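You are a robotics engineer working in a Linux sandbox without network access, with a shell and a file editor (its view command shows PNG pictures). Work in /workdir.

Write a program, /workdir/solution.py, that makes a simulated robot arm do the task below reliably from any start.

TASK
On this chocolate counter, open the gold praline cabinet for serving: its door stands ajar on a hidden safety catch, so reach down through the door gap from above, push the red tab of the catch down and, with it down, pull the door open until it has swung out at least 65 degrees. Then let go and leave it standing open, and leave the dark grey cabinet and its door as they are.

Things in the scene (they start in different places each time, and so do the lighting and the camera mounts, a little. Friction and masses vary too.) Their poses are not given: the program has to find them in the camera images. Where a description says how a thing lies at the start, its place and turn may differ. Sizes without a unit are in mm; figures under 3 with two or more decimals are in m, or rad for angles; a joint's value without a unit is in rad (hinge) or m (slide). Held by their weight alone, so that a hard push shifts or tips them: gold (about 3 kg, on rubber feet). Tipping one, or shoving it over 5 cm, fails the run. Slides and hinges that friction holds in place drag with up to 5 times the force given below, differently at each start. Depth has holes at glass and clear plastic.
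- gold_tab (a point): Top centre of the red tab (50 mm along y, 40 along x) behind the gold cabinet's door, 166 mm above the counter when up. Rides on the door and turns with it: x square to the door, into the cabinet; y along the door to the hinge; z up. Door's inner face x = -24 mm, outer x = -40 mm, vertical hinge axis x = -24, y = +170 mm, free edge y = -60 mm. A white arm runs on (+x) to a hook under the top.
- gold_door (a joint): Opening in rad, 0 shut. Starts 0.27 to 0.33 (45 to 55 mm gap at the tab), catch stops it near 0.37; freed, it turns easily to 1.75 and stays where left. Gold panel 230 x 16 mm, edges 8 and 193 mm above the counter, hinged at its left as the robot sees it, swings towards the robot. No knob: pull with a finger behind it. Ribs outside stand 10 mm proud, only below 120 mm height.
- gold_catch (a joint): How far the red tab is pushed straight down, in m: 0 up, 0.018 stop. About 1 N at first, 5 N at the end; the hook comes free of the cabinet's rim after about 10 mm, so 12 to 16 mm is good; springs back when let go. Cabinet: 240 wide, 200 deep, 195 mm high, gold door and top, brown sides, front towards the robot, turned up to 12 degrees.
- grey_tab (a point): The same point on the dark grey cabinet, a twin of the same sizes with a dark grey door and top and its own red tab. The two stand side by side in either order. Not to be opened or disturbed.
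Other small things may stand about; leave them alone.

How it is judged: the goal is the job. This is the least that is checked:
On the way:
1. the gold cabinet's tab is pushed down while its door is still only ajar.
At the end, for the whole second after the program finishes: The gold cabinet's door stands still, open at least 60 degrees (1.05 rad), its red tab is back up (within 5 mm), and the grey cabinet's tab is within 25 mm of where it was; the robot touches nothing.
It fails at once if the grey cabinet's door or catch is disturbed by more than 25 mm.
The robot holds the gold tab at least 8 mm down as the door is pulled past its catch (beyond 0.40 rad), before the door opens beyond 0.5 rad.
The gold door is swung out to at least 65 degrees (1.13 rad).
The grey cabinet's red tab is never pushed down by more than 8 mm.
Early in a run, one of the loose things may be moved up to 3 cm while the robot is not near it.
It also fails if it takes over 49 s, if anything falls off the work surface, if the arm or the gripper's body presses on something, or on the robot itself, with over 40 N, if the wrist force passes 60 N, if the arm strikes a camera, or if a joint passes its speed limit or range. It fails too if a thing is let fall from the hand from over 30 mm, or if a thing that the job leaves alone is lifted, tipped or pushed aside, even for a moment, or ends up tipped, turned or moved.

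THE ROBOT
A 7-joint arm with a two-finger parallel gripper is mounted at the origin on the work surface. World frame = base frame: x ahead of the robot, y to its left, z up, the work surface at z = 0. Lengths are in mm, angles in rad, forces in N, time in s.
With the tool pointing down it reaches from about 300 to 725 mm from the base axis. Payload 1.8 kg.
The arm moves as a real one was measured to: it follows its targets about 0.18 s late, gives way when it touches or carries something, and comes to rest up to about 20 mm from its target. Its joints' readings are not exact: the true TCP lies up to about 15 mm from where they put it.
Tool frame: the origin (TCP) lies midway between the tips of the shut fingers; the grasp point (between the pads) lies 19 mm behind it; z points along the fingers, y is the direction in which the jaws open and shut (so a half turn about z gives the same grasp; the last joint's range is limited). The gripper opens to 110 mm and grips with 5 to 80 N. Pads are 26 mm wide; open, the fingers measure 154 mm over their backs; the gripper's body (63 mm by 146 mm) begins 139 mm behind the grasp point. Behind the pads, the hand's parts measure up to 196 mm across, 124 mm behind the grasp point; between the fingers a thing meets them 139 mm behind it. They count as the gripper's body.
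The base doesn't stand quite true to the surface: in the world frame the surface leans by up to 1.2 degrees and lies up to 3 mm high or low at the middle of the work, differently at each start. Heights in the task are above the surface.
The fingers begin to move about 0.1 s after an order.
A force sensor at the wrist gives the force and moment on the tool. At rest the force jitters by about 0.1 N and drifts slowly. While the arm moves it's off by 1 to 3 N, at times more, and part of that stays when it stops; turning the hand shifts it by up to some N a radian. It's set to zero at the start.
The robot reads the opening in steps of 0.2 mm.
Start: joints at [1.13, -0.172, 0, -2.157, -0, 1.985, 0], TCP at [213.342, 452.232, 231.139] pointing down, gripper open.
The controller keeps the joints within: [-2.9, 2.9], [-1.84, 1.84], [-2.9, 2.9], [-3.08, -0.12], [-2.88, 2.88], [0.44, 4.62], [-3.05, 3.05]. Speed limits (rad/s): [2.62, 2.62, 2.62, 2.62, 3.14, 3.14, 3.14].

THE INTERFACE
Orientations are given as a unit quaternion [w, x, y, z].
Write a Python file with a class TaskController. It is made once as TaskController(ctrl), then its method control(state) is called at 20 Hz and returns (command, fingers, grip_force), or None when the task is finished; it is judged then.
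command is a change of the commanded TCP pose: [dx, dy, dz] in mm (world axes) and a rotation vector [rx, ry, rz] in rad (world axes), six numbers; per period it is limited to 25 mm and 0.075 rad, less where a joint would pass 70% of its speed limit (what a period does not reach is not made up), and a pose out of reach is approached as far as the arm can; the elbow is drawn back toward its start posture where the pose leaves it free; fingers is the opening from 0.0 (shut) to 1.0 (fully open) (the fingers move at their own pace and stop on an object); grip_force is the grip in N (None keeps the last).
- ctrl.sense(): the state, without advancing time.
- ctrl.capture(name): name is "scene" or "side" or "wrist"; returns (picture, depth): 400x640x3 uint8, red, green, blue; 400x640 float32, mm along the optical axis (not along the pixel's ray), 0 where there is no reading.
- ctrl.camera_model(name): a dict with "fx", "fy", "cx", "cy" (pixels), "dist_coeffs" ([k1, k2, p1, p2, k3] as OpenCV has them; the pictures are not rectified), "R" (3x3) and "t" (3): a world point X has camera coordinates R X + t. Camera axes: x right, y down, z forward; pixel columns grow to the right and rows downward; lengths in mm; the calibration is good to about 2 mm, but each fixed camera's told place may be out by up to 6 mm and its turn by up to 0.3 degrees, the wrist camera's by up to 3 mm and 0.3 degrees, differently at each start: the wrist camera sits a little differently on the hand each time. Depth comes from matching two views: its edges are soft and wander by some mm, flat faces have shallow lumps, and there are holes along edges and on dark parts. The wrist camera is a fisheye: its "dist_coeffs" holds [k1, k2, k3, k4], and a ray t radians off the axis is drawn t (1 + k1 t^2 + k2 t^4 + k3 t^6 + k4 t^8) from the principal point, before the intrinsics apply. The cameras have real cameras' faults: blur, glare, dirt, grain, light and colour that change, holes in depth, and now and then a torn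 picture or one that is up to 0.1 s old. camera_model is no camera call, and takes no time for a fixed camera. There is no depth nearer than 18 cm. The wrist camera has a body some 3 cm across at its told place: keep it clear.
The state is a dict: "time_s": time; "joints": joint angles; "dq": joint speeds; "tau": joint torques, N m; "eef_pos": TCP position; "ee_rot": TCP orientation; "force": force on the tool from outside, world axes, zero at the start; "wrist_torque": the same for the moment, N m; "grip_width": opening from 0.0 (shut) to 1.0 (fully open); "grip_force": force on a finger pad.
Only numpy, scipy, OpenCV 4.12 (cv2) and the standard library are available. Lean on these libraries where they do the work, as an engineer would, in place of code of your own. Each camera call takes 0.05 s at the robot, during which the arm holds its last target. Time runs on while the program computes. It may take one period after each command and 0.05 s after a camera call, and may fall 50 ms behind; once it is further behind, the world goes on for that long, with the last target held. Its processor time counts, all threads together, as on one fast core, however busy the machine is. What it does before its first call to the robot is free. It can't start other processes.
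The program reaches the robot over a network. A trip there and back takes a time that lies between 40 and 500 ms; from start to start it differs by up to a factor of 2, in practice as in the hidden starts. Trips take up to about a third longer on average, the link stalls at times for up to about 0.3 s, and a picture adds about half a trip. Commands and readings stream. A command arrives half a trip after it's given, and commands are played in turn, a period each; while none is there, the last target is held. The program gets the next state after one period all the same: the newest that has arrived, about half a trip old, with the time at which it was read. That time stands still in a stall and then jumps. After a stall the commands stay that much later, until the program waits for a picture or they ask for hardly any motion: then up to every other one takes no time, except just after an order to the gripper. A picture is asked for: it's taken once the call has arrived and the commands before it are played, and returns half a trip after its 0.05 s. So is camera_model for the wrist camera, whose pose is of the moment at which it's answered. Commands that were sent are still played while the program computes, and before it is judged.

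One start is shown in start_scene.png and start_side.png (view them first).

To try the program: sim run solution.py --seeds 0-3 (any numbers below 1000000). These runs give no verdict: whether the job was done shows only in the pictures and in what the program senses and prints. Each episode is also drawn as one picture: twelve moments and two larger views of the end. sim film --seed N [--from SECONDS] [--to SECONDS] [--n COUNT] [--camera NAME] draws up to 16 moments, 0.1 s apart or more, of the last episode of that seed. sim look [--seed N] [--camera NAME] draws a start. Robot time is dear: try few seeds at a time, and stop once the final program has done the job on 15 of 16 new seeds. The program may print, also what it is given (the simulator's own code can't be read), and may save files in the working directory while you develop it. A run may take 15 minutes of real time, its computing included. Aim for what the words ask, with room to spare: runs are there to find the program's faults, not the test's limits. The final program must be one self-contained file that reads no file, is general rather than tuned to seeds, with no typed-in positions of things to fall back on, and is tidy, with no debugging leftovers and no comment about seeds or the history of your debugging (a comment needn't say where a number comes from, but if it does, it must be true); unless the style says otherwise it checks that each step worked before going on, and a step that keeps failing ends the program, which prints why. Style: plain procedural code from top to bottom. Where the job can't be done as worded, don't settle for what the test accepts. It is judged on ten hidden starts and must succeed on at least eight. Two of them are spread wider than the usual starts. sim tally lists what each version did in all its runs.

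```bash
cd /workdir; ls -la; sim --help; nproc
```

View /workdir/start_scene.png

View /workdir/start_side.png

```text
total 712
drwxr-xr-x  3 agent agent   4096 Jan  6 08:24 .
drwxr-xr-x 23 root  root    4096 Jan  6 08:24 ..
drwxr-xr-x  2 agent agent   4096 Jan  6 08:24 pics
-rw-r--r--  1 agent agent 291285 Jan  1  1970 start_scene.png
-rw-r--r--  1 agent agent 421513 Jan  1  1970 start_side.png
usage: sim [-h] {run,look,film,tally} ...

positional arguments:
  {run,look,film,tally}

options:
  -h, --help            show this help message and exit
4
```

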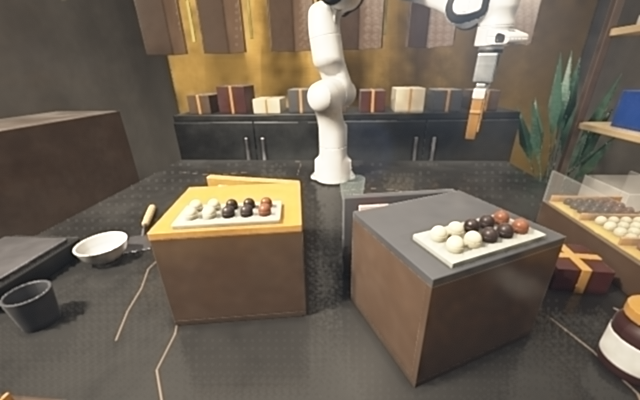

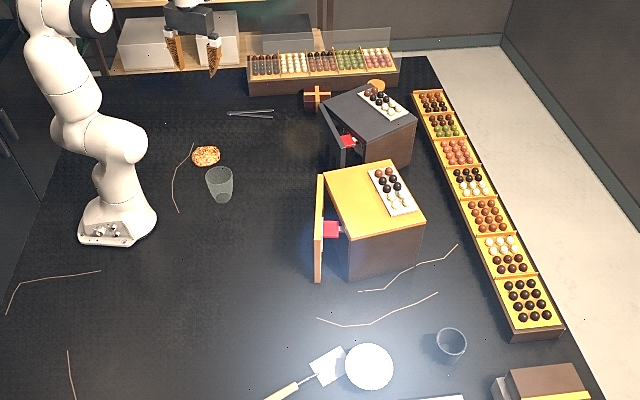

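```bash
cd /workdir; for c in run look film tally; do sim $c --help; done; ls pics; for s in 1 2 3 4 5 6; do sim look --seed $s --camera side; done; sim look --seed 0 --camera wrist; python3 -c "import matplotlib; print(1)"
```

```text
usage: sim run [-h] [--seeds SEEDS] [--film] program

positional arguments:
  program

options:
  -h, --help     show this help message and exit
  --seeds SEEDS
  --film
usage: sim look [-h] [--seed SEED] [--camera CAMERA]

options:
  -h, --help       show this help message and exit
  --seed SEED
  --camera CAMERA
usage: sim film [-h] [--seed SEED] [--from START] [--to STOP] [--n N]
                [--camera CAMERA]

options:
  -h, --help       show this help message and exit
  --seed SEED
  --from START
  --to STOP
  --n N
  --camera CAMERA
usage: sim tally [-h] [program]

positional arguments:
  program

options:
  -h, --help  show this help message and exit
picture: /workdir/pics/look_1.png
picture: /workdir/pics/look_2.png
picture: /workdir/pics/look_3.png
picture: /workdir/pics/look_4.png
picture: /workdir/pics/look_5.png
picture: /workdir/pics/look_6.png
picture: /workdir/pics/look_7.png
Traceback (most recent call last):
  File "<string>", line 1, in <module>
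    import matplotlib; print(1)
    ^^^^^^^^^^^^^^^^^
ModuleNotFoundError: No module named 'matplotlib'
```

```bash
cd /workdir; python3 -c "
import cv2,numpy as np
I=[cv2.imread(f'pics/look_{i}.png') for i in range(1,7)]
print(I[0].shape)
cv2.imwrite('m.png',np.vstack([np.hstack(I[i:i+2]) for i in (0,2,4)]))"
```

View /workdir/m.png

View /workdir/pics/look_7.png

```text
(400, 640, 3)
```

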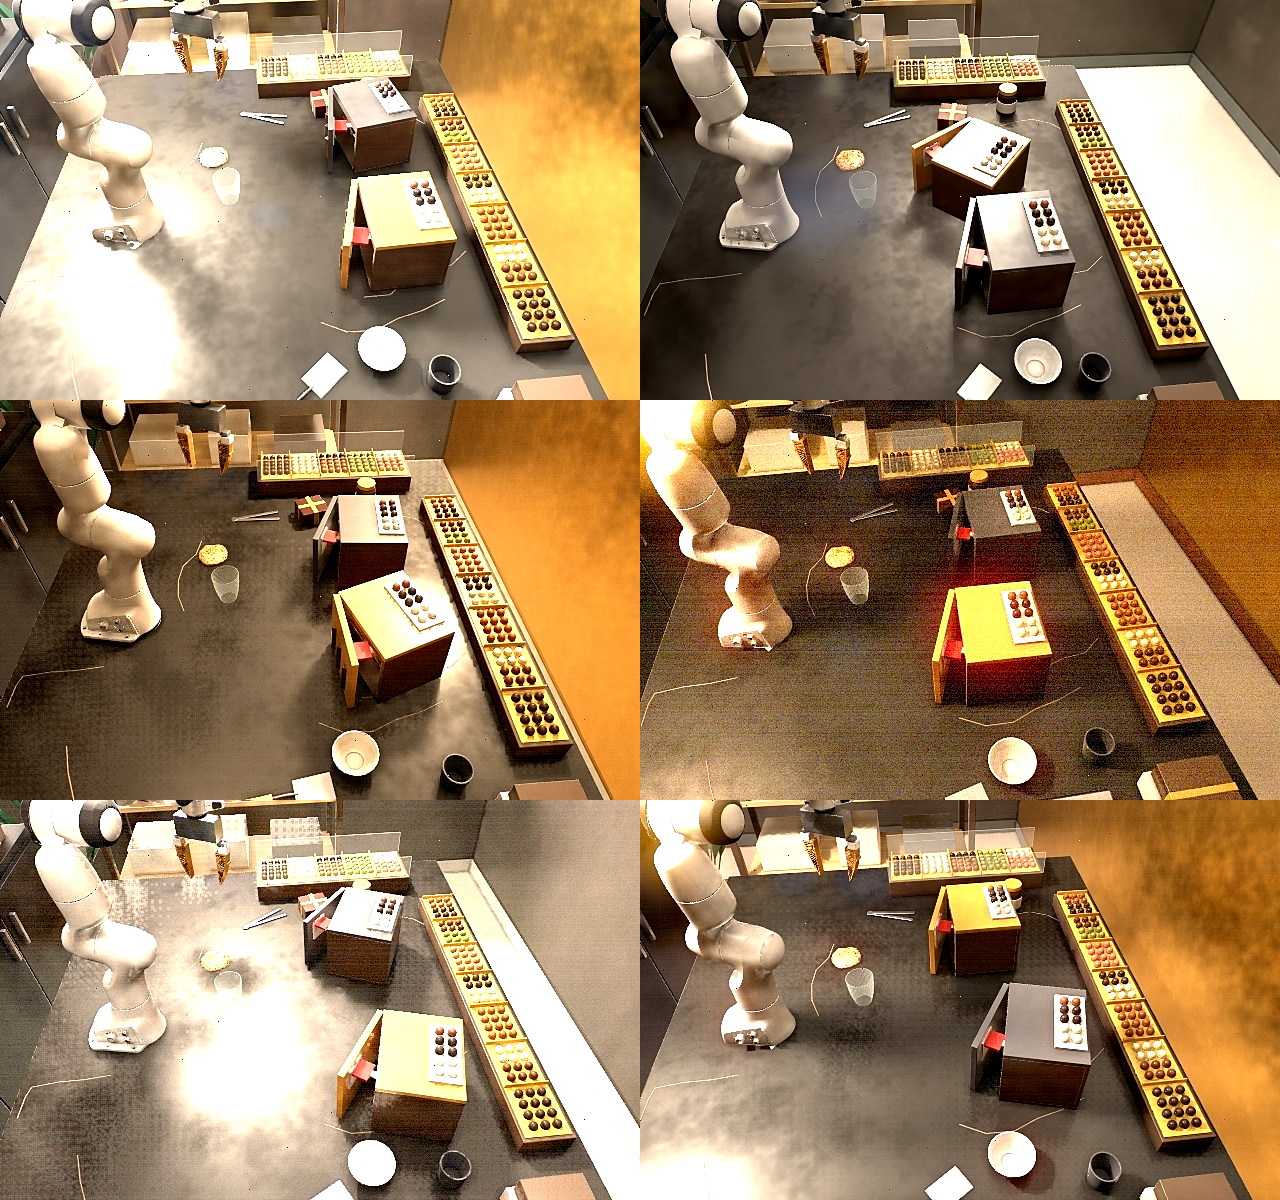

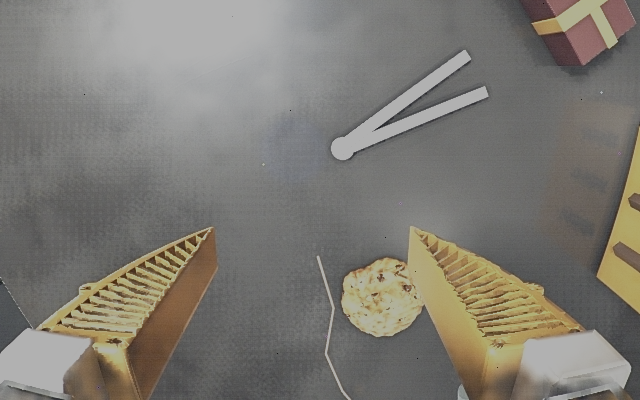

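```bash
cd /workdir; mkdir -p data; cat > probe.py <<'E'
import numpy as np, pickle, time
from scipy.spatial.transform import Rotation as Rot
def rot(s):
    q=s['ee_rot']; return Rot.from_quat([q[1],q[2],q[3],q[0]])
class TaskController:
    def __init__(s,ctrl):
        s.c=ctrl; s.g=s.run(); s.log=[]; s.shots=[]
    def control(s,st):
        s.st=st; s.log.append((st,getattr(s,'p',None)))
        return next(s.g,None)
    def shot(s,n):
        im,d=s.c.capture(n); m=s.c.camera_model(n); st=s.c.sense(); s.shots.append((n,im,d,m,st)); print(n,st['time_s'])
    def move(s,p,R,n,f=0):
        dp=np.array(p)-s.p; dr=(R*s.R.inv()).as_rotvec()
        u=np.linspace(0,1,n+1); u=np.diff(u*u*(3-2*u))
        for k in u:
            s.p=s.p+dp*k
            yield np.r_[dp*k,dr*k],f,40
        s.R=R
        for i in range(25): yield np.zeros(6),f,40
        print(s.st['time_s'],s.p,s.st['eef_pos'],(rot(s.st)*R.inv()).as_rotvec(),s.st['joints'],s.st['force'])
    def run(s):
        np.set_printoptions(precision=3,suppress=True)
        s.p=np.array(s.st['eef_pos']); s.R=rot(s.st); print(s.st,s.R.as_matrix())
        for n in('scene','side','wrist'): s.shot(n)
        D=lambda y: Rot.from_euler('z',y)*Rot.from_euler('x',np.pi)
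        yield from s.move([250,420,330],s.R,15)
        yield from s.move([450,180,330],D(0),35)
        s.shot('wrist'); s.shot('side')
        yield from s.move([430,100,260],D(0),20)
        s.shot('wrist')
        yield from s.move([430,-200,260],D(-.5),35)
        s.shot('wrist'); s.shot('side'); s.shot('scene')
        pickle.dump((s.shots,s.log),open(f'data/p{int(time.time()*1000)}.pk','wb'))
E
sim run probe.py --seeds 0; ls data
```

```text
seed 0: ran (12.93 s, 0.06 s of it while the program computed)
  peaks (forces smoothed over 0.04 s; joint_speed as a share of its limit): {'wrist_N': 1.7, 'joint_speed': 0.16}
  printed:
    {'time_s': 0.0, 'joints': array([ 1.13 , -0.169,  0.   , -2.157, -0.   ,  1.985,  0.   ]), 'dq': array([-0.001, -0.   , -0.001, -0.   ,  0.   ,  0.001,  0.   ]), 'tau': array([ -0.166, -27.816,  -0.337,  25.336,   0.749,   2.669,   0.019]), 'eef_pos': array([213.137, 451.805, 229.647]), 'ee_rot': array([ 0.001,  0.845,  0.535, -0.001]), 'force': array([0., 0., 0.]), 'wrist_torque': array([-0.003, -0.002, -0.005]), 'grip_force': 0.0, 'grip_width': 1.0} [[ 0.427  0.904 -0.001]
     [ 0.904 -0.427 -0.003]
     [-0.003  0.    -1.   ]]
    scene 0.0917
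    side 0.225
    wrist 0.3917
    2.3917 [250. 420. 330.] [247.892 424.832 326.954] [ 0.018  0.003 -0.019] [ 1.092 -0.233 -0.05  -1.978  0.     1.756 -0.069] [ 0.119  0.153 -0.53 ]
    5.3917 [450. 180. 330.] [444.587 177.305 325.801] [-0.002  0.     0.017] [ 0.564 -0.264 -0.16  -2.005 -0.044  1.743  0.4  ] [ 0.288 -0.147 -0.066]
    wrist 5.5667
    side 5.6917
    7.9417 [430. 100. 260.] [430.816 101.153 257.962] [-0.008  0.015 -0.017] [ 0.372 -0.347 -0.123 -2.256 -0.048  1.894  0.289] [ 0.52  -0.077  0.16 ]
    wrist 8.1167
    11.1167 [ 430. -200.  260.] [ 421.751 -197.702  257.364] [-0.01   0.006 -0.013] [-0.185 -0.296 -0.221 -2.207 -0.08   1.915  0.144] [ 0.311 -0.668  0.011]
    wrist 11.325
    side 11.4417
    scene 11.55
seed 0 drawn, picture: /workdir/pics/film_1_0.png
1 run
p1799224003193.pk
```

```bash
cd /workdir; cat > v.py <<'E'
import pickle,glob,cv2,numpy as np,sys
from scipy.spatial.transform import Rotation as Rot
np.set_printoptions(precision=3,suppress=True)
sh,log=pickle.load(open(sorted(glob.glob('data/p*.pk'))[0],'rb'))
rows=[]
for n,im,d,m,st in sh:
    R=np.array(m['R']);t=np.array(m['t']);C=-R.T@t
    print(n,{k:m[k] for k in m if k not in 'Rt'},C)
    if n=='wrist':
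        q=st['ee_rot'];H=Rot.from_quat([*q[1:],q[0]]).as_matrix()
        print(H.T@(C-st['eef_pos']),H.T@R.T)
        dd=cv2.applyColorMap(np.clip((d-150)/500*255,0,255).astype('u1'),cv2.COLORMAP_TURBO);dd[d==0]=0
        rows.append(np.hstack([im[...,::-1],dd]))
cv2.imwrite('m.png',np.vstack(rows))
for st,p in log[40:110:2]: print(st['time_s'],p,st['eef_pos'],st['force'])
E
python3 v.py
```

View /workdir/m.png

```text
scene {'fx': 291.4111111111111, 'fy': 291.23333333333335, 'cx': 320.6222222222222, 'cy': 203.5888888888889, 'dist_coeffs': array([0., 0., 0., 0., 0.])} [1175.513   43.476  425.176]
side {'fx': 490.84, 'fy': 490.84, 'cx': 316.42, 'cy': 177.2, 'dist_coeffs': array([0., 0., 0., 0., 0.])} [  438.707 -1021.028  1123.789]
wrist {'fx': 419.3, 'fy': 419.0, 'cx': 319.5, 'cy': 199.5, 'dist_coeffs': array([-0.012,  0.   ,  0.   ,  0.   ])} [253.744 525.741 449.725]
[  83.579    5.177 -220.307] [[-0.001 -0.968 -0.25 ]
 [ 1.    -0.001 -0.001]
 [ 0.001 -0.25   0.968]]
wrist {'fx': 419.3, 'fy': 419.0, 'cx': 319.5, 'cy': 199.5, 'dist_coeffs': array([-0.012,  0.   ,  0.   ,  0.   ])} [528.313 173.842 546.185]
[  83.576    5.182 -220.31 ] [[-0.001 -0.968 -0.25 ]
 [ 1.    -0.001 -0.001]
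 [ 0.001 -0.25   0.968]]
side {'fx': 490.84, 'fy': 490.84, 'cx': 316.42, 'cy': 177.2, 'dist_coeffs': array([0., 0., 0., 0., 0.])} [  438.707 -1021.028  1123.789]
wrist {'fx': 419.3, 'fy': 419.0, 'cx': 319.5, 'cy': 199.5, 'dist_coeffs': array([-0.012,  0.   ,  0.   ,  0.   ])} [517.622  96.303 477.13 ]
[  83.58     5.177 -220.305] [[-0.001 -0.968 -0.25 ]
 [ 1.    -0.001 -0.001]
 [ 0.001 -0.25   0.968]]
wrist {'fx': 419.3, 'fy': 419.0, 'cx': 319.5, 'cy': 199.5, 'dist_coeffs': array([-0.012,  0.   ,  0.   ,  0.   ])} [ 493.438 -241.034  477.646]
[  83.575    5.179 -220.308] [[-0.001 -0.968 -0.25 ]
 [ 1.    -0.001 -0.001]
 [ 0.001 -0.25   0.968]]
side {'fx': 490.84, 'fy': 490.84, 'cx': 316.42, 'cy': 177.2, 'dist_coeffs': array([0., 0., 0., 0., 0.])} [  438.707 -1021.028  1123.789]
scene {'fx': 291.4111111111111, 'fy': 291.23333333333335, 'cx': 320.6222222222222, 'cy': 203.5888888888889, 'dist_coeffs': array([0., 0., 0., 0., 0.])} [1175.513   43.476  425.176]
2.3917 [250. 420. 330.] [247.892 424.832 326.954] [ 0.119  0.153 -0.53 ]
2.5 [251.885 417.739 330.   ] [247.878 424.823 326.948] [-0.049  0.18  -0.036]
2.6 [257.24  411.312 330.   ] [248.044 424.707 326.952] [-0.265  0.293 -0.171]
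2.7 [265.617 401.259 330.   ] [249.529 423.553 326.89 ] [-0.709  0.926 -0.481]
2.8 [276.57  388.116 330.   ] [254.243 419.936 326.701] [-0.305  0.661 -0.678]
2.9 [289.65 372.42 330.  ] [262.909 413.29  326.439] [-0.254  0.149  0.246]
2.9917 [304.409 354.709 330.   ] [273.76  404.397 326.203] [-0.587 -0.369  0.132]
3.1 [320.4  335.52 330.  ] [289.46  389.436 326.006] [0.673 1.895 0.406]
3.2 [337.174 315.391 330.   ] [305.536 371.956 326.208] [-0.393 -0.137 -0.201]
3.2917 [354.285 294.859 330.   ] [320.933 353.841 326.675] [ 0.473  0.067 -0.332]
3.3917 [371.283 274.461 330.   ] [338.087 332.794 327.251] [-0.563 -0.401  0.476]
3.5 [387.721 254.734 330.   ] [356.683 309.328 327.653] [ 1.144  0.362 -0.96 ]
3.5917 [403.152 236.217 330.   ] [372.104 289.498 327.745] [-0.109  0.221  0.053]
3.7 [417.128 219.447 330.   ] [389.015 266.422 327.384] [ 0.678 -0.866  0.669]
3.8 [429.2  204.96 330.  ] [402.384 245.816 326.968] [ 1.395 -0.852  0.736]
3.9 [438.921 193.294 330.   ] [413.46  226.725 326.591] [ 1.046 -1.231 -1.274]
4.0 [445.844 184.988 330.   ] [422.232 210.027 326.23 ] [-0.202 -0.288 -0.302]
4.1 [449.52  180.577 330.   ] [429.537 196.589 325.988] [ 0.935 -1.552 -0.055]
4.1917 [450. 180. 330.] [435.373 187.601 325.95 ] [ 1.226 -1.9    0.108]
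4.3 [450. 180. 330.] [440.404 181.373 325.798] [ 0.971 -1.134  0.3  ]
4.4 [450. 180. 330.] [442.717 179.391 325.433] [ 0.28  -0.446  0.039]
4.5 [450. 180. 330.] [443.492 179.261 325.11 ] [ 0.689 -0.366 -0.071]
4.6 [450. 180. 330.] [443.612 179.62  325.057] [ 0.586 -0.095 -0.129]
4.7 [450. 180. 330.] [443.589 179.766 325.191] [ 0.229 -0.192 -0.013]
4.8 [450. 180. 330.] [443.688 179.527 325.375] [ 0.404 -0.243 -0.209]
4.9 [450. 180. 330.] [443.877 179.082 325.554] [ 0.516 -0.311 -0.031]
5.0 [450. 180. 330.] [444.066 178.601 325.691] [ 0.419 -0.334  0.088]
5.0917 [450. 180. 330.] [444.216 178.228 325.769] [ 0.371 -0.229 -0.198]
5.2 [450. 180. 330.] [444.366 177.858 325.787] [ 0.251 -0.486 -0.285]
5.3 [450. 180. 330.] [444.487 177.559 325.796] [ 0.548 -0.289 -0.14 ]
5.3917 [450. 180. 330.] [444.587 177.305 325.801] [ 0.288 -0.147 -0.066]
5.7833 [449.44 177.76 328.04] [444.847 176.656 325.795] [ 0.426 -0.389 -0.024]
5.8917 [447.92 171.68 322.72] [444.924 176.471 325.789] [ 0.232 -0.326  0.143]
5.9917 [445.68 162.72 314.88] [445.393 175.259 325.614] [0.657 0.54  0.241]
6.0917 [442.96 151.84 305.36] [445.833 171.661 323.892] [0.631 0.466 0.805]
```

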